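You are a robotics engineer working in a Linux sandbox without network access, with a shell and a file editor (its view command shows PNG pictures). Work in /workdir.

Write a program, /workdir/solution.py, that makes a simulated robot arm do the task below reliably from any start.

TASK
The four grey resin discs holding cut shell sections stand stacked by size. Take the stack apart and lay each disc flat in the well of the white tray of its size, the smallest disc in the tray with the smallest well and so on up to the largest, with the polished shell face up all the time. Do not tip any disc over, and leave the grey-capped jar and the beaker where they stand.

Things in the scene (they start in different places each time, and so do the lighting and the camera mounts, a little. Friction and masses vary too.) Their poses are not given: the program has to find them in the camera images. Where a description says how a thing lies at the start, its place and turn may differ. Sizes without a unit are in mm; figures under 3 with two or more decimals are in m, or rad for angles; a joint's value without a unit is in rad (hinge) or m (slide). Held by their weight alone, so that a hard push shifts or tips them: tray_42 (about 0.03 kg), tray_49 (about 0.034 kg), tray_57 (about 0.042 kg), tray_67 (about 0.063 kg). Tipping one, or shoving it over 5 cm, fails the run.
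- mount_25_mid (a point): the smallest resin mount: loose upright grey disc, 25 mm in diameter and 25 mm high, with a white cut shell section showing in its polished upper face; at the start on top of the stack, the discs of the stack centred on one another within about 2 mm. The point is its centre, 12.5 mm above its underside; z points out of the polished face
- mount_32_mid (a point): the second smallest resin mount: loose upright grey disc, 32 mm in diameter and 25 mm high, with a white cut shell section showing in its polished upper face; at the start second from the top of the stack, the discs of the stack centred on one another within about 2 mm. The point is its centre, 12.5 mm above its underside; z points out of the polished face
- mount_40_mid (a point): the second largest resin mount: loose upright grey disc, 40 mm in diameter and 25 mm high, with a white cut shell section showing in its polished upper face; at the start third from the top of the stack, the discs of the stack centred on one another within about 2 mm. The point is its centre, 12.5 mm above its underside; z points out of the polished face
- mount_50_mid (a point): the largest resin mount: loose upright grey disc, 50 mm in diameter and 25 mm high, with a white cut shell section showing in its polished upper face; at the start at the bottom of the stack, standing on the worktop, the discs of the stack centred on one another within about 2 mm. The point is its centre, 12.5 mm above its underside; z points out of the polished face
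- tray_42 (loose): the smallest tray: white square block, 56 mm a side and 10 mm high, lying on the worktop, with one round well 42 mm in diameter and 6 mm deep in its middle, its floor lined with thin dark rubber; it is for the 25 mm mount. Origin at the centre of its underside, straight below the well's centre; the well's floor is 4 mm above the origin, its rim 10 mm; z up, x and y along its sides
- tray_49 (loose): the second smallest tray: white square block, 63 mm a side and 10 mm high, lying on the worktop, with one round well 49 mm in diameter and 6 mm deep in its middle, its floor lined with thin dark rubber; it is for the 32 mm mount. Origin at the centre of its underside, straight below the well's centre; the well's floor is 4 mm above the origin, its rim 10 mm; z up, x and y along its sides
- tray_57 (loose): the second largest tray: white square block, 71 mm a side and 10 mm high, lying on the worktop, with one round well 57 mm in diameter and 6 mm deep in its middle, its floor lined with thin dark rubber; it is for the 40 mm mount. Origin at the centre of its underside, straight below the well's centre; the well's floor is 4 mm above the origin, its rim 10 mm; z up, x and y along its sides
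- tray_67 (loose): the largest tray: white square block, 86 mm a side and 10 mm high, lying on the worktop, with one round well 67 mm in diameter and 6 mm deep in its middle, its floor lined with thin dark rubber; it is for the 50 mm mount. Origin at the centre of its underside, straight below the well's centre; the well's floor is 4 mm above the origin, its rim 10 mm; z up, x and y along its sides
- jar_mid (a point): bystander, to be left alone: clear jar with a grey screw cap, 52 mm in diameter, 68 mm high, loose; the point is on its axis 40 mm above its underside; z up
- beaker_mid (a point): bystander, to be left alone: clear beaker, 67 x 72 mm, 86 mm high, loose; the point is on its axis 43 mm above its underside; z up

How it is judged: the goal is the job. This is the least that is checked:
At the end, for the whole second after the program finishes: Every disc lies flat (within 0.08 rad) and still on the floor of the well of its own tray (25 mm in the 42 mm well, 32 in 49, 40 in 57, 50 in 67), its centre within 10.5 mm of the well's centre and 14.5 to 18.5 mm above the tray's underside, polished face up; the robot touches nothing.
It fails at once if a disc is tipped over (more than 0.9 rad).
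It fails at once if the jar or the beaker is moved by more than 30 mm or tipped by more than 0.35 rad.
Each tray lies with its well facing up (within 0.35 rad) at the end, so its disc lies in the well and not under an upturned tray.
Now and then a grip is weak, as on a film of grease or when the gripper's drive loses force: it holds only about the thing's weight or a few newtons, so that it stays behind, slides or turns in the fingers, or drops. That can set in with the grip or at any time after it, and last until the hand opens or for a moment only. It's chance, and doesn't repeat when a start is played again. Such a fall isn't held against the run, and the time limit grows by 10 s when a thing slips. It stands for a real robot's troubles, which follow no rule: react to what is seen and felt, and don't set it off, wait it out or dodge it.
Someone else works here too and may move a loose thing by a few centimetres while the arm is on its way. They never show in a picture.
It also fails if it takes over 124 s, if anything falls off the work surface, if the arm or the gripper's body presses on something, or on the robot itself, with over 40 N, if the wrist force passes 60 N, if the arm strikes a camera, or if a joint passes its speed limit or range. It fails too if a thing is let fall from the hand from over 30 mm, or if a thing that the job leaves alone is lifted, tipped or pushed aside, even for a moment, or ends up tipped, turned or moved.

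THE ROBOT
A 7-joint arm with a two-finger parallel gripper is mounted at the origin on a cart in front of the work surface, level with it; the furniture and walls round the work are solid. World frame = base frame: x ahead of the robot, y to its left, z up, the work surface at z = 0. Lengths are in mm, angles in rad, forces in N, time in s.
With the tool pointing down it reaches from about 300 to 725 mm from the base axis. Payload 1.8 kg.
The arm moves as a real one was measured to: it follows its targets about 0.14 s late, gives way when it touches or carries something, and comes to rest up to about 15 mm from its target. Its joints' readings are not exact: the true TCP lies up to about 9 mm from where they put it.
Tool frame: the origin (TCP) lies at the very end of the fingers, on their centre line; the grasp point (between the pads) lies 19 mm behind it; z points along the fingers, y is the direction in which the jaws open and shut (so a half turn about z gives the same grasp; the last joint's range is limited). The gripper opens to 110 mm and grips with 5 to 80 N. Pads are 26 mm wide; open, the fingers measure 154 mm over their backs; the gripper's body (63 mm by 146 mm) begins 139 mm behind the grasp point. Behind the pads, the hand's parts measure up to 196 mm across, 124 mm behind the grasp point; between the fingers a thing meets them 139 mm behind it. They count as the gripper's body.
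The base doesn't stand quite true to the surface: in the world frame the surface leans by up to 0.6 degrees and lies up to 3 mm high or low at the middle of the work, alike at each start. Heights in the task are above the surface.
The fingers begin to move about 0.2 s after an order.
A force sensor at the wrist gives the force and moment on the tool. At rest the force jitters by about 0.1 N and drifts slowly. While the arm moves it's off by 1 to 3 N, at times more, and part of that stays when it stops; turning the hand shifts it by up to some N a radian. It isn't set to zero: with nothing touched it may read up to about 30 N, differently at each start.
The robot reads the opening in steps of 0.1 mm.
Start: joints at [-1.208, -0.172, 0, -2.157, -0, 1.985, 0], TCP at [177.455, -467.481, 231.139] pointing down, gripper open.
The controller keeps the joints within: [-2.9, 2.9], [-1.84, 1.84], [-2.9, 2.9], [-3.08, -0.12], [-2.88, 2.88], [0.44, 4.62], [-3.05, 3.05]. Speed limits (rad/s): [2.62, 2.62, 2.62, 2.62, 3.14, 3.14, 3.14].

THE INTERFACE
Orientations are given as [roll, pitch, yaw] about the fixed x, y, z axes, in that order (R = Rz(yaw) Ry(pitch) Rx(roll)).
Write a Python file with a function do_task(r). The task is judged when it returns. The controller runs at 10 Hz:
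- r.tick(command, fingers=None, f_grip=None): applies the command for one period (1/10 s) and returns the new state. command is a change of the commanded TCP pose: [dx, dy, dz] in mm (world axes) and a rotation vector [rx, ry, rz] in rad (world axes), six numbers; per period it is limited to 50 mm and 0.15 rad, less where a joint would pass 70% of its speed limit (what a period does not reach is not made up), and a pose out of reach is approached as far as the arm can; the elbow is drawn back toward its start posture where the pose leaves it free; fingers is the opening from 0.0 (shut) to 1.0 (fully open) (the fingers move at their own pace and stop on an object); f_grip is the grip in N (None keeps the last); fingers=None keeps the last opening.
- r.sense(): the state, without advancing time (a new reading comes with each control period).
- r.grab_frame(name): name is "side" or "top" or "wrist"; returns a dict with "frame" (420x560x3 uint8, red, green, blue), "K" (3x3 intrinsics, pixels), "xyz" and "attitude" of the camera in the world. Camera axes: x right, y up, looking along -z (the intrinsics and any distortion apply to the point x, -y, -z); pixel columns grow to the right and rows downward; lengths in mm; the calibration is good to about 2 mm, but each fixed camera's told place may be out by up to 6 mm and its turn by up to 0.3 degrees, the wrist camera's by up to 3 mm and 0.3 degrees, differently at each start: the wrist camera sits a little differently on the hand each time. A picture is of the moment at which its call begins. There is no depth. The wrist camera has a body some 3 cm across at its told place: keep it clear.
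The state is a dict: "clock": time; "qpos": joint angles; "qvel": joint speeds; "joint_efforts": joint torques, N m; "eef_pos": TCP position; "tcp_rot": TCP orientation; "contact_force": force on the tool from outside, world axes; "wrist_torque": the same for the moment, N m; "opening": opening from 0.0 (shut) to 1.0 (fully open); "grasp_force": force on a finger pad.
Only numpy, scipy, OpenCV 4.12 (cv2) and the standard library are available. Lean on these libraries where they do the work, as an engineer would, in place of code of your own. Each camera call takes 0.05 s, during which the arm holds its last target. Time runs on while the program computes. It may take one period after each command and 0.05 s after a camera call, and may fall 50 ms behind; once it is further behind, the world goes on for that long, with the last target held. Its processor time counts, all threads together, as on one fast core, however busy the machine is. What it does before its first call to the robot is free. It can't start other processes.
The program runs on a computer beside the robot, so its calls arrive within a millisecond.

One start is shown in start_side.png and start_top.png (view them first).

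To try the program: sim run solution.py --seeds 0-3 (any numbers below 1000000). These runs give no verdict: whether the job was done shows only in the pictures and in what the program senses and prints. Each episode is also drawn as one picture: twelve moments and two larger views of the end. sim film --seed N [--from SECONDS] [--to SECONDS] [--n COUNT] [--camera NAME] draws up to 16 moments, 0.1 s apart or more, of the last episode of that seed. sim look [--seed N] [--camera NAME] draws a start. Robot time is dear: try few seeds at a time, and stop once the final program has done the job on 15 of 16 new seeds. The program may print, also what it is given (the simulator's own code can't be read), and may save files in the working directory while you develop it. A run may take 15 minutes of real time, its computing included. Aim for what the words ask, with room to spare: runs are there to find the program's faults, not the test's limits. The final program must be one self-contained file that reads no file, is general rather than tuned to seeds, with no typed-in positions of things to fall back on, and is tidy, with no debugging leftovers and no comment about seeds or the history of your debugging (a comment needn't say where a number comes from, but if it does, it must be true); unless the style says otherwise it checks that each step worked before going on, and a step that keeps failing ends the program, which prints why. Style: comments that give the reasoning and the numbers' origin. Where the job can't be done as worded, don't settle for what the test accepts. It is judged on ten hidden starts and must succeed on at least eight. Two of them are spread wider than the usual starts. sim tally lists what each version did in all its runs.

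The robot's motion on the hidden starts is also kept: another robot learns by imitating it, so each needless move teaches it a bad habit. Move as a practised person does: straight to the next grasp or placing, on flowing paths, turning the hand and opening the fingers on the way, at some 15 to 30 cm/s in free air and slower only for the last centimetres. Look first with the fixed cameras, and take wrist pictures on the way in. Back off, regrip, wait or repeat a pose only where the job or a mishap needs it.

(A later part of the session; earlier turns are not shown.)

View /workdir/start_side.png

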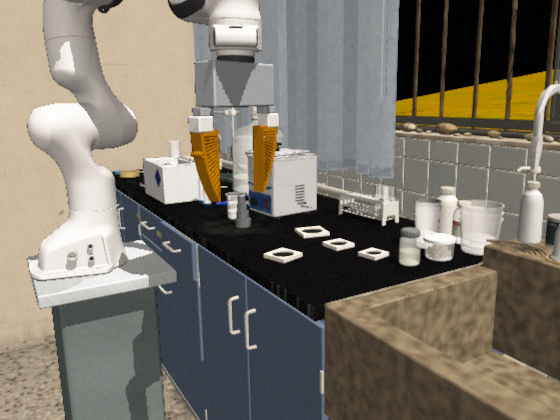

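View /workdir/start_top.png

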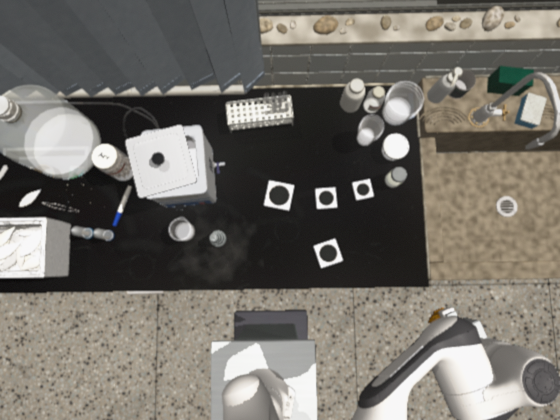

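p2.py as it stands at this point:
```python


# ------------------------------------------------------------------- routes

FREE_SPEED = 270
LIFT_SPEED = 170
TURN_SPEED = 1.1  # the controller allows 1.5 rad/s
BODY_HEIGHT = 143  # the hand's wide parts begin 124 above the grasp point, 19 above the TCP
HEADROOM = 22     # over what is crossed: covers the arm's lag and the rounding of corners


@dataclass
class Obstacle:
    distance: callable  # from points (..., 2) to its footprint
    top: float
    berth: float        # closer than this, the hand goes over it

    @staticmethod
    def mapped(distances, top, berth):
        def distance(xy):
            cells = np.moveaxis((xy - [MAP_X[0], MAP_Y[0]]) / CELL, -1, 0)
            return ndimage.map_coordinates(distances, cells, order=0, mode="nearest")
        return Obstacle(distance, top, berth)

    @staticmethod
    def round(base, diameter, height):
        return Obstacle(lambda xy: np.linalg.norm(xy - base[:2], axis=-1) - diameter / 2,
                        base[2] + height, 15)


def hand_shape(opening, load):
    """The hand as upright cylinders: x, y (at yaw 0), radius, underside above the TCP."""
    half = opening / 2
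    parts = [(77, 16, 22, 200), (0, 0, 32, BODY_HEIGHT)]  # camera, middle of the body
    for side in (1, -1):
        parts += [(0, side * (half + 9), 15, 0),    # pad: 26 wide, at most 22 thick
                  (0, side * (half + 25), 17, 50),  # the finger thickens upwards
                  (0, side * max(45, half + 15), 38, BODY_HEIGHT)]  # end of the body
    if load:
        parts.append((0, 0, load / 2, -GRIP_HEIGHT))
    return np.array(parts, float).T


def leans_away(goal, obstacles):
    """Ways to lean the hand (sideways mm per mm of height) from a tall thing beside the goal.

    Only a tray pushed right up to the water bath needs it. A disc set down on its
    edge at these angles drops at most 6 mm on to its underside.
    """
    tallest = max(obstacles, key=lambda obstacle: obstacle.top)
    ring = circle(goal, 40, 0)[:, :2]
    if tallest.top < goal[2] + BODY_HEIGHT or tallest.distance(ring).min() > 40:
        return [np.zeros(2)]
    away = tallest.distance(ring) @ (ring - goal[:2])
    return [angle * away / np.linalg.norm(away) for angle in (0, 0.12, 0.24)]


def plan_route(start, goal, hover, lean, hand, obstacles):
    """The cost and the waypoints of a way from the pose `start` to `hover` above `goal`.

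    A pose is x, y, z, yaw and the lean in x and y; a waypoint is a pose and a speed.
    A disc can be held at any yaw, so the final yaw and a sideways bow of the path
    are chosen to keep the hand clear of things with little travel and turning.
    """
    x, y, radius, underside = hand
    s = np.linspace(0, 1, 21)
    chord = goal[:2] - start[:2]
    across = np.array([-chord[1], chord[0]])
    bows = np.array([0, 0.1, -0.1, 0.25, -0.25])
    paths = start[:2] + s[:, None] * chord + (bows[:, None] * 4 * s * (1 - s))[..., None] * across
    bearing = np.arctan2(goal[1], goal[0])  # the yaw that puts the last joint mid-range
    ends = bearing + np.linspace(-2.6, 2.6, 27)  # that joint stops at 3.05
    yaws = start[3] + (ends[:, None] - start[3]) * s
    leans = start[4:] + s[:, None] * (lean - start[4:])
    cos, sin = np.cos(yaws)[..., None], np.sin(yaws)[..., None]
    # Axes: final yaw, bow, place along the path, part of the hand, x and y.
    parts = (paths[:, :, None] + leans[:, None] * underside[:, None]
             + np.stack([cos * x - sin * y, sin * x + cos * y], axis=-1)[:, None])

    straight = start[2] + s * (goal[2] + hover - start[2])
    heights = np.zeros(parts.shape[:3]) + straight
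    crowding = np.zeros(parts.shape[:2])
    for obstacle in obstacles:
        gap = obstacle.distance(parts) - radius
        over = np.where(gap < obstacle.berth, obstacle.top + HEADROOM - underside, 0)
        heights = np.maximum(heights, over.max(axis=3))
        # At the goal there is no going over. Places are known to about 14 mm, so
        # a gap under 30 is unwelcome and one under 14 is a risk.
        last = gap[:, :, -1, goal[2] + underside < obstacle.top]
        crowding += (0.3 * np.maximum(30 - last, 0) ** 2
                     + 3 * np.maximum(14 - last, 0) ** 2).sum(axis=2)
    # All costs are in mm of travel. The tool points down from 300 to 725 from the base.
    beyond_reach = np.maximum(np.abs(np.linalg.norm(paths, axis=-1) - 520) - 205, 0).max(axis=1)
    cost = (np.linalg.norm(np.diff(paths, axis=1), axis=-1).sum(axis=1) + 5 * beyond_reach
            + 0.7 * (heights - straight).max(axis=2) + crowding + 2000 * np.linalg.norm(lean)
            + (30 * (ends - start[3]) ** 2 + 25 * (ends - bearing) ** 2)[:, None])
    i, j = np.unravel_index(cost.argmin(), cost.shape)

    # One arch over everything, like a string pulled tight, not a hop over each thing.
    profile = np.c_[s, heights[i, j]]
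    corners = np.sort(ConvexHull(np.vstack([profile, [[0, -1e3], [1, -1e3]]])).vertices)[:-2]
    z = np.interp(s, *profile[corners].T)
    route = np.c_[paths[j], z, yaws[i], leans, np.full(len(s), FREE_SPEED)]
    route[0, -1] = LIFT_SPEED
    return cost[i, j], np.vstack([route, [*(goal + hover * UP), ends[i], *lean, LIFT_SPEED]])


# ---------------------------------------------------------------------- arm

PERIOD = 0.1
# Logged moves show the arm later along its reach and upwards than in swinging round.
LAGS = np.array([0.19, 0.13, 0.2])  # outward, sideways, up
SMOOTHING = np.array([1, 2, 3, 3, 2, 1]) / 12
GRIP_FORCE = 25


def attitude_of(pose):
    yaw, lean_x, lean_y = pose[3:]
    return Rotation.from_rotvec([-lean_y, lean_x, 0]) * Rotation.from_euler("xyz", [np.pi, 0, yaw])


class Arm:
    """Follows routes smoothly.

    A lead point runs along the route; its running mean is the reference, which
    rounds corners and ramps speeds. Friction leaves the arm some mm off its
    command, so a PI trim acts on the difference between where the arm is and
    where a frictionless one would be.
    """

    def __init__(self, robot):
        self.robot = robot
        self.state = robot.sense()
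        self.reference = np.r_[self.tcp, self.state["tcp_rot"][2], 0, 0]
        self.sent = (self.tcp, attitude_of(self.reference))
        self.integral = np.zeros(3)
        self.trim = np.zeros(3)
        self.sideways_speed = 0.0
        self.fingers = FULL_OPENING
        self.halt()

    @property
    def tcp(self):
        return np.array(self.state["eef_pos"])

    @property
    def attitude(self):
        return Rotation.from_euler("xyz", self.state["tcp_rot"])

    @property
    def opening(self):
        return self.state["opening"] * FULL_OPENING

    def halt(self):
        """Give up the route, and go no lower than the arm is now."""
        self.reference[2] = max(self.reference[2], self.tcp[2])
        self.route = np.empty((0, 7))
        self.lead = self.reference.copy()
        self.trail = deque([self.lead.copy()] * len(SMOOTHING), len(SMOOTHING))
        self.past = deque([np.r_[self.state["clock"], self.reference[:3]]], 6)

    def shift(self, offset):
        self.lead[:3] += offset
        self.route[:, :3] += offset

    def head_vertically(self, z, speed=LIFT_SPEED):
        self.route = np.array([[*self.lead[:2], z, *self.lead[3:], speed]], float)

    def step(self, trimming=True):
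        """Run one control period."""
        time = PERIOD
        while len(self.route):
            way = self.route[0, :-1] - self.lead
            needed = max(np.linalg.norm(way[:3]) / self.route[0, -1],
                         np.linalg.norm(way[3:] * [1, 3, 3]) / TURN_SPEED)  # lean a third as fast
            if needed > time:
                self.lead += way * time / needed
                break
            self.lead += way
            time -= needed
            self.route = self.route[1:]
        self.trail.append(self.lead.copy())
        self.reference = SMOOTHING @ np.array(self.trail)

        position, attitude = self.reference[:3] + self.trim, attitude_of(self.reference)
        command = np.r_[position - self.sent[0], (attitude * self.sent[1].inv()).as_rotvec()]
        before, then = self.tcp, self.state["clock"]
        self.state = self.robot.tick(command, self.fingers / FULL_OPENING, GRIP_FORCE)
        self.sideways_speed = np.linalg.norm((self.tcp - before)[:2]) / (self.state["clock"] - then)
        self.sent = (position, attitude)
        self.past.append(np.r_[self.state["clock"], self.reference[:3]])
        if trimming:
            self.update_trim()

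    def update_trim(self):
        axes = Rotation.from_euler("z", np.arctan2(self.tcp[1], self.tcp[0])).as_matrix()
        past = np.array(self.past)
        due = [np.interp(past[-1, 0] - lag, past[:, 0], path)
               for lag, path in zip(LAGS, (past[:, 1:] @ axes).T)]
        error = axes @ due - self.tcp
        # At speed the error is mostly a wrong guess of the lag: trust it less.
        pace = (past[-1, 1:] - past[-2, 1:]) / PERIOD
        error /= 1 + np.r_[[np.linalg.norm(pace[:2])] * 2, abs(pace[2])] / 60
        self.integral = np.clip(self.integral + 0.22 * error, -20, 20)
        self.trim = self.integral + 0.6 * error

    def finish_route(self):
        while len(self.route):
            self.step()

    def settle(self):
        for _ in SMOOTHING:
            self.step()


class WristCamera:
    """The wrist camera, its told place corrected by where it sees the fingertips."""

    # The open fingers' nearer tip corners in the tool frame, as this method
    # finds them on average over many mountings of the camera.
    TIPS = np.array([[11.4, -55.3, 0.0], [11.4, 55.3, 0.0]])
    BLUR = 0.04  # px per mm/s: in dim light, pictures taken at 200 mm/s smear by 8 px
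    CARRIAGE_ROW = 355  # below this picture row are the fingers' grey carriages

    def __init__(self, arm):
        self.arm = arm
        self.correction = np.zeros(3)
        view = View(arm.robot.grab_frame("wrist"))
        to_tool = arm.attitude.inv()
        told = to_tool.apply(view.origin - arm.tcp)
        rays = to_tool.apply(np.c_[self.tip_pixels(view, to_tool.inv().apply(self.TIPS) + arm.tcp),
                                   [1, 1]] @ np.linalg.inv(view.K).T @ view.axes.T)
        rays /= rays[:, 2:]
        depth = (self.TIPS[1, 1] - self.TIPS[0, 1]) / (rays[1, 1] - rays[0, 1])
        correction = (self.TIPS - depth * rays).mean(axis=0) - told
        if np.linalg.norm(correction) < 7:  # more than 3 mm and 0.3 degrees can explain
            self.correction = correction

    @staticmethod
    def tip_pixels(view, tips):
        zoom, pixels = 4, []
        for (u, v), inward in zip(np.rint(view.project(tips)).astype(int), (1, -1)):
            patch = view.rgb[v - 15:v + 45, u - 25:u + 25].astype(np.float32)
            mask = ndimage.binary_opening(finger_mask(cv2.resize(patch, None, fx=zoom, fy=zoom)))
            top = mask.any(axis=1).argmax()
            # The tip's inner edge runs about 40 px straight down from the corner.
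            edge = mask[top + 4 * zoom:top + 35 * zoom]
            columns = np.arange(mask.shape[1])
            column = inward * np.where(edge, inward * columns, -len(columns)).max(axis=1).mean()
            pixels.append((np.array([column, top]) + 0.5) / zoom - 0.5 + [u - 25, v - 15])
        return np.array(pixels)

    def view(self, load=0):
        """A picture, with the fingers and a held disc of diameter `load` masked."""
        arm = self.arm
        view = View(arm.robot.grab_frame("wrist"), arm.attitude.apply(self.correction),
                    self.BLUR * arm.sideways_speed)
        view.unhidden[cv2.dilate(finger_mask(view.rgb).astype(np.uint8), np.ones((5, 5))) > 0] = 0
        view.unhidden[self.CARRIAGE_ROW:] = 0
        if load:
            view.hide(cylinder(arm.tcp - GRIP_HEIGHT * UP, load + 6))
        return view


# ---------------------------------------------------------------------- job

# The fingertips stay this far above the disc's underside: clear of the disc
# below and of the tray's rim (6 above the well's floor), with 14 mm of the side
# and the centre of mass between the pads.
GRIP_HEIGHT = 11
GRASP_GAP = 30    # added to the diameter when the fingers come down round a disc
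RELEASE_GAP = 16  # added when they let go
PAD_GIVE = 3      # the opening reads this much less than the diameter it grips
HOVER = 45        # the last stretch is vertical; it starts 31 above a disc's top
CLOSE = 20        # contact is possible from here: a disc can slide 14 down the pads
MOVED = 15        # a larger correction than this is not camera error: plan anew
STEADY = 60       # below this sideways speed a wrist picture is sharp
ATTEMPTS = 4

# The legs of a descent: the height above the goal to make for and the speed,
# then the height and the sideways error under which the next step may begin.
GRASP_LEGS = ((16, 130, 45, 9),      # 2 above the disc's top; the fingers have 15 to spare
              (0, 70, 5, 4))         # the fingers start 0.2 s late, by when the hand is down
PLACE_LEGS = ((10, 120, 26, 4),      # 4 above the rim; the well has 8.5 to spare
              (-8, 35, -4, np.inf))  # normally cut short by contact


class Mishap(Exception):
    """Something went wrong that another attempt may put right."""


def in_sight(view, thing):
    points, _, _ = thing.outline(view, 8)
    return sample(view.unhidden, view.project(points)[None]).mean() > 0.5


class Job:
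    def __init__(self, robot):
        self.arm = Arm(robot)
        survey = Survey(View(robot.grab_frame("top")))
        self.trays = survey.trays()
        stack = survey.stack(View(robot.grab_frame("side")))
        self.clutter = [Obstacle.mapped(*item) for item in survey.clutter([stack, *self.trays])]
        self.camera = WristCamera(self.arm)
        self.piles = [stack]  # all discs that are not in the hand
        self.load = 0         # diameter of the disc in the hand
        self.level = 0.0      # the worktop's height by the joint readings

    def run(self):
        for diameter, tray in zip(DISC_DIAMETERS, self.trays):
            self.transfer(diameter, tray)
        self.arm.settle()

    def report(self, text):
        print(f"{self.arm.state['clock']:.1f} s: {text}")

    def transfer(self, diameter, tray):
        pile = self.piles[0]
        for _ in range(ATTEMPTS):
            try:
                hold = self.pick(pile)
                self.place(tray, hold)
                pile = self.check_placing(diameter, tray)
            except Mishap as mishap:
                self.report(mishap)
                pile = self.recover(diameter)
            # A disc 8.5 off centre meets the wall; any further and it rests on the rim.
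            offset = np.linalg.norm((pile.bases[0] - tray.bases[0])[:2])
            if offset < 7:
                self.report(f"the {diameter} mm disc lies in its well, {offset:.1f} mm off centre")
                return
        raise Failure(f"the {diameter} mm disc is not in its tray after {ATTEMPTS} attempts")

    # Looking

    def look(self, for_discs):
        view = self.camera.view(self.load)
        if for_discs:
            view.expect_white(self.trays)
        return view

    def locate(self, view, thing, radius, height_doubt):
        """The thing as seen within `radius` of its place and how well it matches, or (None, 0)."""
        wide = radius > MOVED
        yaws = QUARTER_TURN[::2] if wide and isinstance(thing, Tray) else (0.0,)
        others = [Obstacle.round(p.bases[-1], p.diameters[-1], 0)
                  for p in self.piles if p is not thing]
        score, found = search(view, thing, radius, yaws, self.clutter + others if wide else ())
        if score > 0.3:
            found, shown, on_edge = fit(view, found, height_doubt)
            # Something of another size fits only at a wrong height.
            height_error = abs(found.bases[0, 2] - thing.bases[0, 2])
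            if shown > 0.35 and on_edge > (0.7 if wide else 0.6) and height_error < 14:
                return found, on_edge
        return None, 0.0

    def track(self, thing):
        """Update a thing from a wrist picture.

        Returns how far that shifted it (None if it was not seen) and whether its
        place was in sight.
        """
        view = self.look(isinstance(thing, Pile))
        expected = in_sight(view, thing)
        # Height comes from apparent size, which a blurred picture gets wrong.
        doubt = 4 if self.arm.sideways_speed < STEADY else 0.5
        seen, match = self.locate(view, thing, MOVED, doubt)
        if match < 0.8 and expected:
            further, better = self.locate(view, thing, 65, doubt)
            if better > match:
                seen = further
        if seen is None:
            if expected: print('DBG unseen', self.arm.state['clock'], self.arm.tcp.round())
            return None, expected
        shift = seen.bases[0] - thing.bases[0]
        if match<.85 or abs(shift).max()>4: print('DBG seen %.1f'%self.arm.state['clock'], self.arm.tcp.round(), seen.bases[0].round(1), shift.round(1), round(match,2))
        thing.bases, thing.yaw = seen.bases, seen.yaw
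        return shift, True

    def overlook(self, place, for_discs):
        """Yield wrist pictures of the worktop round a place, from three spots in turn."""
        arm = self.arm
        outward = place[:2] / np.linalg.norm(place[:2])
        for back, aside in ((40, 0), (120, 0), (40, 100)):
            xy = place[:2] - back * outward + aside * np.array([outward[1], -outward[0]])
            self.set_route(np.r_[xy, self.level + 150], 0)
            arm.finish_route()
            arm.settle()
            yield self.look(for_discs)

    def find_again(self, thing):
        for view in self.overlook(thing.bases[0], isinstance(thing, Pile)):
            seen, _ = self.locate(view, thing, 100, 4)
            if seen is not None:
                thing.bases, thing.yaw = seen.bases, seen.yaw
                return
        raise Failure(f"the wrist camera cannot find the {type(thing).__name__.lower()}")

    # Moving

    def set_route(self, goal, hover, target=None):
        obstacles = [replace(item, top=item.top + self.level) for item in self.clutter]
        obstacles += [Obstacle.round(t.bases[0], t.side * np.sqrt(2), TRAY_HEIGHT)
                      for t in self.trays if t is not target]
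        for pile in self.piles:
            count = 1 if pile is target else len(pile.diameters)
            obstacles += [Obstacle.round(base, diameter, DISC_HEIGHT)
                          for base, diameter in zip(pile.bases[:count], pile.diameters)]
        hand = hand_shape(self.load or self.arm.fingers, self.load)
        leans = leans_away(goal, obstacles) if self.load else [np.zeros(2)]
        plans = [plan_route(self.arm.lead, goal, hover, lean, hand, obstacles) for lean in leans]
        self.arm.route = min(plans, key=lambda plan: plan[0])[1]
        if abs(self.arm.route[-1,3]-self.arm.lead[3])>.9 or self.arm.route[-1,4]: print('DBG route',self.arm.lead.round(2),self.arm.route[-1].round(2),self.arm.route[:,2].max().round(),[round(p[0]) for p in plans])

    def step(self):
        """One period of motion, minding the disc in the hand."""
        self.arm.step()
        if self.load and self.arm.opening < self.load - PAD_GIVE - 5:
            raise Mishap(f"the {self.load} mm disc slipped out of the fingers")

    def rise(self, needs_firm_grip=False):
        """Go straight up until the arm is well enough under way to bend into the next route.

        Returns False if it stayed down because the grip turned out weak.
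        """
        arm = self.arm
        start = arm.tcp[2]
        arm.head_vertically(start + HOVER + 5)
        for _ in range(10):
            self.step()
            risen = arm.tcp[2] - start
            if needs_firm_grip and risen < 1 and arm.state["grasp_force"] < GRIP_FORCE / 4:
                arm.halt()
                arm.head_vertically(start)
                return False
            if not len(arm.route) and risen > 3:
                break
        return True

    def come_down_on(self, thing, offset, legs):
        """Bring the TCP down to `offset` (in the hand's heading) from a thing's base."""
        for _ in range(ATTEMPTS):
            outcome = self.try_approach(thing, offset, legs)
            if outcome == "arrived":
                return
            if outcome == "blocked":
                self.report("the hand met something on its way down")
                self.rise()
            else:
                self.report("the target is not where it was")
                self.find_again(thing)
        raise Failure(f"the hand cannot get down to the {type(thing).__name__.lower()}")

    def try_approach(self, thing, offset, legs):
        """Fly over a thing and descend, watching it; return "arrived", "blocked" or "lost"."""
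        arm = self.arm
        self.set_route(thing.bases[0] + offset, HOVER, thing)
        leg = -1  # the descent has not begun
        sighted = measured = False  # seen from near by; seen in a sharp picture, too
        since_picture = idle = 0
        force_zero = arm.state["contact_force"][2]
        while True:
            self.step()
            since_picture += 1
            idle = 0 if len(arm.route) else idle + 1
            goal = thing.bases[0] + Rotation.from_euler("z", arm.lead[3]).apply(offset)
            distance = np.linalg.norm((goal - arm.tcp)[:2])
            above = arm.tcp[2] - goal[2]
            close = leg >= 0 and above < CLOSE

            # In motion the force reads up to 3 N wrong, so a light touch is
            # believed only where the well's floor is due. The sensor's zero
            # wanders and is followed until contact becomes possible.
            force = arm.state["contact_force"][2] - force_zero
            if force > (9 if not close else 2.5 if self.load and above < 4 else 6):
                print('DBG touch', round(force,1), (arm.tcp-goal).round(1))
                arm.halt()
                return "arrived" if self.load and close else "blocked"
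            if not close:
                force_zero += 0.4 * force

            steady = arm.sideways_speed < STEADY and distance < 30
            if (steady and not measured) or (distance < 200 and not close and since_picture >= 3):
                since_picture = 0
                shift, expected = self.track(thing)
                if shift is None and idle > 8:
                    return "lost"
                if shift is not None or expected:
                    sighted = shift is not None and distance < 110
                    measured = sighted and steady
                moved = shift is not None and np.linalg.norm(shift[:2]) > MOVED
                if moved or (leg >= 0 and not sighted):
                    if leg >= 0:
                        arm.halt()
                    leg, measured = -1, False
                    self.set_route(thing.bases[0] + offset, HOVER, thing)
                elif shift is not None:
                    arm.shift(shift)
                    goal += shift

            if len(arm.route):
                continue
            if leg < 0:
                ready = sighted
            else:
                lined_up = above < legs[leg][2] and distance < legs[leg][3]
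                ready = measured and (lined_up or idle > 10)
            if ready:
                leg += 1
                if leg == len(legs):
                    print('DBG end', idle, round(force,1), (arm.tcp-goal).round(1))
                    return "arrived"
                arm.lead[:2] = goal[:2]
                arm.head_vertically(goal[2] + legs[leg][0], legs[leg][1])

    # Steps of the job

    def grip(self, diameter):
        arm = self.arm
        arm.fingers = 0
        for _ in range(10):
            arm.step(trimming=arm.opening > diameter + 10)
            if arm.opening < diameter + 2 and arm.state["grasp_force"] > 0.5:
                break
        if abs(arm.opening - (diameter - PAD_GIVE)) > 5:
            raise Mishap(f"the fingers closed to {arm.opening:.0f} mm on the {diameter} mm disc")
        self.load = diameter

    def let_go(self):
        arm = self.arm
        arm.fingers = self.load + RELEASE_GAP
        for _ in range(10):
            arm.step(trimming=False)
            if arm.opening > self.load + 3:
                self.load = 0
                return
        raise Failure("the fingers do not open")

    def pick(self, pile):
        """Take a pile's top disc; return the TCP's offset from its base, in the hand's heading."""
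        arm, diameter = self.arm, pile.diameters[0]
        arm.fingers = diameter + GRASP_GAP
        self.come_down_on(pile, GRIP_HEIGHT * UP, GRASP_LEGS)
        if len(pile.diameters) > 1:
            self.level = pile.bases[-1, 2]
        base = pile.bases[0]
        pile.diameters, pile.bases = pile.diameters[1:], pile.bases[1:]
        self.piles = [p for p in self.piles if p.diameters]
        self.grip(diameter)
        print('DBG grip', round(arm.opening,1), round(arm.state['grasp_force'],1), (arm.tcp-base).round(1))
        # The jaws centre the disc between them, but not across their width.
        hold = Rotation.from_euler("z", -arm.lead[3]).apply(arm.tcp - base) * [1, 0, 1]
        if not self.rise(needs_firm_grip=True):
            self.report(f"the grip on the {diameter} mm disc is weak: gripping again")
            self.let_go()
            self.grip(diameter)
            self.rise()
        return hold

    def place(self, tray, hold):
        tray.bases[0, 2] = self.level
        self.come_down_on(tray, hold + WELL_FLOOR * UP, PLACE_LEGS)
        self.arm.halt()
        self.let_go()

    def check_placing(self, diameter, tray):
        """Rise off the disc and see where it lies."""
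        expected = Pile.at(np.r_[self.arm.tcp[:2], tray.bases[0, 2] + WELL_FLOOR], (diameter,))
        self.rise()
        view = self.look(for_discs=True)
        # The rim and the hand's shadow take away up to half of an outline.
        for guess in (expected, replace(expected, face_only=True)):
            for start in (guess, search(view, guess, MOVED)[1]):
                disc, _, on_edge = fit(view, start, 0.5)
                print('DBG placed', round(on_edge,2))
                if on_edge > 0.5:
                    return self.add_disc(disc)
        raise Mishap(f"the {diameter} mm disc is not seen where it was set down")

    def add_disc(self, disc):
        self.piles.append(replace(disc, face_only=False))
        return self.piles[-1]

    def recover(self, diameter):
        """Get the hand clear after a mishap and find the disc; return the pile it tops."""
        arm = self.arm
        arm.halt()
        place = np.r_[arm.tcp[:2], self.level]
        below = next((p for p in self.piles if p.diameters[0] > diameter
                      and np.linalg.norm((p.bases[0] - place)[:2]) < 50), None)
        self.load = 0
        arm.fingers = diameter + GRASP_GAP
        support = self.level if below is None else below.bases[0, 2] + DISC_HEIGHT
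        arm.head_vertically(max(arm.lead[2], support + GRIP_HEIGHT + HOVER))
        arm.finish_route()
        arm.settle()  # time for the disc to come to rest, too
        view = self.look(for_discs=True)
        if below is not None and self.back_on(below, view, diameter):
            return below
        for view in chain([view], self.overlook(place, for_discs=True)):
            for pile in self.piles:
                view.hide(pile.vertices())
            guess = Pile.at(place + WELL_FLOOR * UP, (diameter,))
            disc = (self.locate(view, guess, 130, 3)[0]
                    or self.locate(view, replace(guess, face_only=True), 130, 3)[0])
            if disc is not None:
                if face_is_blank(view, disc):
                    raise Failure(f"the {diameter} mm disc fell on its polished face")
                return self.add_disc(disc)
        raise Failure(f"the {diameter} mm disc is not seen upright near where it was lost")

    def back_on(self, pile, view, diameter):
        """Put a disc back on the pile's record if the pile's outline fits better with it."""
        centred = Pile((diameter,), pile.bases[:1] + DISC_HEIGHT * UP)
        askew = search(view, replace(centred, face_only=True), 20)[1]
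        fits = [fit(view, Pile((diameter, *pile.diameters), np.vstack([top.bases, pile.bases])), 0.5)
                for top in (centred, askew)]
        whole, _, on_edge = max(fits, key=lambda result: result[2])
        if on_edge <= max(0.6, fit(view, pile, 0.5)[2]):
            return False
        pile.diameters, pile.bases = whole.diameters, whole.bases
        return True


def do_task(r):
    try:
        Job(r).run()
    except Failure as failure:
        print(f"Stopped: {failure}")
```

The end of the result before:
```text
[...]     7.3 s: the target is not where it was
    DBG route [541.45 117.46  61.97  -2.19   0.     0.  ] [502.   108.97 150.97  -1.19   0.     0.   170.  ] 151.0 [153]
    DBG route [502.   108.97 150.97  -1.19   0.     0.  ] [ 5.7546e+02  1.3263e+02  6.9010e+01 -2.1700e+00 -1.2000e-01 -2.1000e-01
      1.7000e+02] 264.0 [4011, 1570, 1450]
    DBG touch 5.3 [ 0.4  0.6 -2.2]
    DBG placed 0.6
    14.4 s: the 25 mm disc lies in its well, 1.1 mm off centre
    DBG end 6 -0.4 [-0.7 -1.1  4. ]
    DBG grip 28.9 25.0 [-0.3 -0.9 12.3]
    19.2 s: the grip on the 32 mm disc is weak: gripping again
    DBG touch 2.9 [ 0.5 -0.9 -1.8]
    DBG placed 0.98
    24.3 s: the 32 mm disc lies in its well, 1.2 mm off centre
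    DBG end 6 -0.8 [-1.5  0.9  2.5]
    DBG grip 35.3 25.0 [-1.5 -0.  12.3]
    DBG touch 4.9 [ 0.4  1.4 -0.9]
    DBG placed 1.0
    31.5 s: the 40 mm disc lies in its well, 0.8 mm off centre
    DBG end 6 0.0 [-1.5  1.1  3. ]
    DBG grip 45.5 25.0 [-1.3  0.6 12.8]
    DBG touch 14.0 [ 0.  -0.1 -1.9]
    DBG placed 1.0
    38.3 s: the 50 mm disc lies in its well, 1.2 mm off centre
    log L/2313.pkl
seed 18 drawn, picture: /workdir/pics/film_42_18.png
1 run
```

```bash
cd /workdir; python3 - <<'E'
s=open('p2.py').read()
def rep(a,b):
    global s
    assert s.count(a)==1,(s.count(a),a);s=s.replace(a,b)
rep("""        over = np.where(gap < obstacle.berth, obstacle.top + HEADROOM - underside, 0)
""","""        berth = obstacle.berth
        if obstacle.top > BODY_HEIGHT:
            # Fingers that have to work beside a tall thing may come and go that close to it.
            tight = np.clip(gap[:, :, [0, -1]].min(axis=2, keepdims=True) - 2, 0, berth)
            berth = np.where(underside < BODY_HEIGHT, tight, berth)
        over = np.where(gap < berth, obstacle.top + HEADROOM - underside, 0)
""")
rep("""            if shown > 0.35 and on_edge > (0.7 if wide else 0.6) and height_error < 14:
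""","""            convincing = on_edge > (0.7 if wide else 0.6) and on_edge * shown > 0.25
            if convincing and height_error < 14:
""")
rep("""        while True:
            self.step()
            since_picture""","""        for _ in range(120):  # three times what the longest approach takes
            self.step()
            since_picture""")
rep("if shift is None and idle > 8:","if shift is None and idle > 4:")
rep("""                arm.head_vertically(goal[2] + legs[leg][0], legs[leg][1])
""","""                arm.head_vertically(goal[2] + legs[leg][0], legs[leg][1])
        return "lost"
""")
a=s.index("        # The rim and the hand's shadow");b=s.index("    def add_disc")
s=s[:a]+'''        # The rim, glare and the hand's shadow take away up to half of an outline.
        fits = [fit(view, guess, 0.5) for guess in (expected, replace(expected, face_only=True))]
        disc, _, on_edge = max(fits, key=lambda result: result[2])
        print('DBG placed', round(on_edge,2))
        if on_edge < 0.5:
            raise Mishap(f"the {diameter} mm disc is not seen where it was set down")
        return self.add_disc(disc)

'''+s[b:]
open('p2.py','w').write(s)
E
cat p1.py p2.py wrap.py > dev.py; sim run dev.py --seeds 18-25 | grep -v "DBG seen.* \(0.9[0-9]*\|1.0\)$" | grep -v "DBG end"
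```

```text
seed 18: ran (34.28 s, 0.28 s of it while the program computed)
  peaks (forces smoothed over 0.04 s; joint_speed as a share of its limit): {'wrist_N': 7.3, 'joint_speed': 0.51}; upsets: ['tray_42 was moved 35 mm at 5.4 s']
  printed:
    DBG grip 21.8 25.0 [ 1.   0.5 12. ]
    DBG route [ 435.42 -174.17  138.01   -0.77    0.      0.  ] [541.46 117.46  62.01  -2.19  -0.    -0.   170.  ] 138.0 [592, 719, 815]
    DBG seen 6.4 [534. 116.  92.] [577.5 133.4   1. ] [36.4 16.   0. ] 0.0
    DBG route [541.46 117.46  62.01  -2.19   0.     0.  ] [ 5.7789e+02  1.3341e+02  6.2030e+01 -1.9700e+00 -1.1000e-01 -2.1000e-01
      1.7000e+02] 110.0 [4450, 1685, 1446]
    DBG touch 3.8 [ 0.8 -0.2 -1.7]
    DBG placed 0.62
    10.5 s: the 25 mm disc lies in its well, 1.1 mm off centre
    DBG grip 28.8 25.0 [-1.  -0.  12.8]
    DBG touch 3.6 [ 0.5 -1.1 -1.7]
    DBG placed 0.98
    18.2 s: the 32 mm disc lies in its well, 1.5 mm off centre
    DBG grip 36.8 25.0 [-1.5  0.  12.5]
    DBG touch 3.5 [ 0.8  1.1 -0.6]
    DBG placed 0.99
    25.5 s: the 40 mm disc lies in its well, 1.0 mm off centre
    DBG grip 46.9 25.0 [-1.3  0.6 12.9]
    DBG touch 16.4 [ 0.  -0.1 -1.8]
    DBG placed 1.0
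    32.3 s: the 50 mm disc lies in its well, 1.3 mm off centre
    log L/2355.pkl
seed 19: ran (30.91 s, 0.26 s of it while the program computed)
  peaks (forces smoothed over 0.04 s; joint_speed as a share of its limit): {'wrist_N': 6.46, 'joint_speed': 0.34}
  printed:
    DBG grip 21.8 25.0 [ 0.8 -0.7 12.5]
    DBG touch 4.3 [ 1.5 -1.9 -3.2]
    DBG placed 0.92
    8.1 s: the 25 mm disc lies in its well, 3.4 mm off centre
    DBG grip 28.9 25.0 [-1.2  1.  12.3]
    DBG touch 4.4 [ 2.5 -0.9 -1.9]
    DBG placed 0.98
    14.8 s: the 32 mm disc lies in its well, 3.6 mm off centre
    DBG grip 37.0 25.0 [-2.5  1.3 12.2]
    DBG touch 8.5 [-0.1  0.8 -2.3]
    DBG placed 0.97
    22.1 s: the 40 mm disc lies in its well, 2.6 mm off centre
    DBG grip 47.0 25.0 [-0.2  0.7 12.6]
    DBG touch 5.0 [ 0.1  0.1 -1.6]
    DBG placed 1.0
    29.0 s: the 50 mm disc lies in its well, 1.8 mm off centre
    log L/2357.pkl
seed 20: ran (28.22 s, 0.28 s of it while the program computed)
  peaks (forces smoothed over 0.04 s; joint_speed as a share of its limit): {'wrist_N': 6.8, 'joint_speed': 0.33}; upsets: ['tray_42 was moved 26 mm at 2.1 s']
  printed:
    DBG grip 21.8 25.0 [ 1.7 -0.8 11.8]
    DBG seen 5.1 [ 593. -173.  131.] [ 661.6 -223.9    7.6] [-15.1  24.5   3.3] 0.0
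    DBG touch 6.4 [ 0.7 -1.4 -2.9]
    DBG placed 0.92
    7.8 s: the 25 mm disc lies in its well, 2.4 mm off centre
    DBG grip 28.9 25.0 [-1.5  0.3 11.1]
    DBG touch 9.3 [-0.6 -0.2 -2. ]
    DBG placed 0.72
    13.6 s: the 32 mm disc lies in its well, 0.1 mm off centre
    DBG grip 36.8 25.0 [-0.5  0.4 11.7]
    DBG touch 4.5 [ 1.2 -0.1 -3.2]
    DBG placed 0.76
    20.1 s: the 40 mm disc lies in its well, 1.3 mm off centre
    DBG grip 47.0 25.0 [-0.3  0.2 11.4]
    DBG touch 3.2 [ 1.  -0.5 -2.9]
    DBG placed 0.86
    26.3 s: the 50 mm disc lies in its well, 1.7 mm off centre
    log L/2361.pkl
seed 21: ran (30.73 s, 0.18 s of it while the program computed)
  peaks (forces smoothed over 0.04 s; joint_speed as a share of its limit): {'wrist_N': 6.4, 'joint_speed': 0.27}
  printed:
    DBG grip 21.8 25.0 [ 2.  -3.1 12.3]
    DBG placed 0.9
    7.9 s: the 25 mm disc lies in its well, 0.6 mm off centre
    DBG grip 27.6 25.0 [-0.4 -0.5 10.5]
    DBG touch 7.5 [ 0.   0.8 -4.5]
    DBG placed 0.76
    15.1 s: the 32 mm disc lies in its well, 1.1 mm off centre
    DBG grip 35.5 25.0 [-0.5  1.4 12.1]
    DBG touch 3.2 [ 1.4  1.5 -2.8]
    DBG placed 0.79
    21.7 s: the 40 mm disc lies in its well, 2.1 mm off centre
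    DBG grip 45.6 25.0 [-3.   0.2 12.6]
    DBG touch 6.8 [-0.1  0.7 -3. ]
    DBG placed 0.87
    28.8 s: the 50 mm disc lies in its well, 0.9 mm off centre
    log L/2360.pkl
seed 22: ran (31.67 s, 0.23 s of it while the program computed)
  peaks (forces smoothed over 0.04 s; joint_speed as a share of its limit): {'wrist_N': 7.85, 'joint_speed': 0.34}
  printed:
    DBG grip 21.8 25.0 [ 1.4 -1.7 11.5]
    DBG touch 2.6 [ 0.4 -0.7 -2.6]
    DBG placed 0.98
    7.7 s: the 25 mm disc lies in its well, 1.6 mm off centre
    DBG grip 29.0 25.0 [-0.8 -0.5 11.3]
    DBG touch 5.6 [ 0.7  0.8 -3.6]
    DBG placed 0.92
    14.9 s: the 32 mm disc lies in its well, 1.5 mm off centre
    DBG grip 37.0 25.0 [-0.4  1.1 12.1]
    DBG touch 3.2 [ 2.1 -0.2 -3.3]
    DBG placed 0.94
    22.5 s: the 40 mm disc lies in its well, 2.6 mm off centre
    DBG grip 47.0 25.0 [-2.2  1.  12.8]
    DBG touch 7.2 [ 0.4  0.4 -0.8]
    DBG placed 0.97
    29.7 s: the 50 mm disc lies in its well, 1.3 mm off centre
    log L/2390.pkl
seed 23: ran (33.28 s, 0.18 s of it while the program computed)
  peaks (forces smoothed over 0.04 s; joint_speed as a share of its limit): {'wrist_N': 7.72, 'joint_speed': 0.31}; upsets: ['tray_42 was moved 27 mm at 1.5 s']
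  printed:
    DBG grip 21.9 25.0 [ 2.2 -2.  11.1]
    4.2 s: the grip on the 25 mm disc is weak: gripping again
    6.2 s: the target is not where it was
    DBG placed 0.72
    10.5 s: the 25 mm disc lies in its well, 1.4 mm off centre
    DBG grip 27.5 25.0 [-0.5 -0.3 10.5]
    DBG touch 4.6 [ 0.   0.4 -0.5]
    DBG placed 0.7
    16.9 s: the 32 mm disc lies in its well, 1.2 mm off centre
    DBG grip 35.2 25.0 [-1.  -0.3 12.2]
    DBG touch 7.7 [ 0.3 -1.6 -2.4]
    DBG placed 0.8
    23.7 s: the 40 mm disc lies in its well, 2.0 mm off centre
    DBG grip 45.4 25.0 [-0.2  1.1 13. ]
    DBG touch 8.2 [ 1.2  0.7 -3. ]
    DBG placed 0.78
    31.3 s: the 50 mm disc lies in its well, 2.0 mm off centre
    log L/2398.pkl
seed 24: ran (30.77 s, 0.33 s of it while the program computed)
  peaks (forces smoothed over 0.04 s; joint_speed as a share of its limit): {'wrist_N': 7.48, 'joint_speed': 0.31}; upsets: ['tray_42 was moved 35 mm at 2.2 s']
  printed:
    DBG grip 21.8 25.0 [ 0.2  0.5 12.1]
    DBG seen 4.7 [ 398. -193.  129.] [423.8 -23.7   0.6] [-20.8 -21.    0.1] 0.0
    DBG touch 10.5 [-0.1  0.1 -5.5]
    DBG placed 0.79
    7.9 s: the 25 mm disc lies in its well, 1.0 mm off centre
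    DBG grip 28.8 25.0 [-0.1 -1.  13.2]
    DBG touch 2.8 [ 0.4 -0.6 -3.3]
    DBG placed 0.8
    14.6 s: the 32 mm disc lies in its well, 1.5 mm off centre
    DBG grip 36.8 25.0 [-0.1  0.1 13.1]
    DBG touch 2.7 [ 1.1 -0.2 -2.5]
    DBG placed 0.82
    21.5 s: the 40 mm disc lies in its well, 1.0 mm off centre
    DBG grip 47.0 25.0 [-0.8  0.  12.7]
    DBG touch 4.0 [ 0.7 -1.4 -3.4]
    DBG placed 0.88
    28.8 s: the 50 mm disc lies in its well, 2.1 mm off centre
    log L/2409.pkl
seed 25: ran (32.02 s, 0.22 s of it while the program computed)
  peaks (forces smoothed over 0.04 s; joint_speed as a share of its limit): {'wrist_N': 8.05, 'joint_speed': 0.29}
  printed:
    DBG grip 21.8 25.0 [ 1.5 -1.1 11.7]
    DBG placed 0.64
    8.1 s: the 25 mm disc lies in its well, 0.7 mm off centre
    DBG grip 28.9 25.0 [ 0.5  0.6 11.4]
    DBG touch 7.0 [-0.6  1.  -2.3]
    DBG placed 0.79
    14.8 s: the 32 mm disc lies in its well, 0.4 mm off centre
    DBG grip 36.8 25.0 [-0.4  0.9 12.2]
    DBG touch 5.2 [ 1.   0.1 -1.6]
    DBG placed 0.75
    21.8 s: the 40 mm disc lies in its well, 0.5 mm off centre
    DBG grip 46.9 25.0 [ 0.1  1.3 12. ]
    DBG touch 2.7 [ 1.7 -0.6 -2.4]
    DBG placed 0.8
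    30.1 s: the 50 mm disc lies in its well, 2.1 mm off centre
    log L/2412.pkl
seed 18 drawn, picture: /workdir/pics/film_50_18.png
seed 19 drawn, picture: /workdir/pics/film_50_19.png
seed 20 drawn, picture: /workdir/pics/film_50_20.png
seed 21 drawn, picture: /workdir/pics/film_50_21.png
seed 22 drawn, picture: /workdir/pics/film_50_22.png
seed 23 drawn, picture: /workdir/pics/film_50_23.png
seed 24 drawn, picture: /workdir/pics/film_50_24.png
seed 25 drawn, picture: /workdir/pics/film_50_25.png
8 run
```

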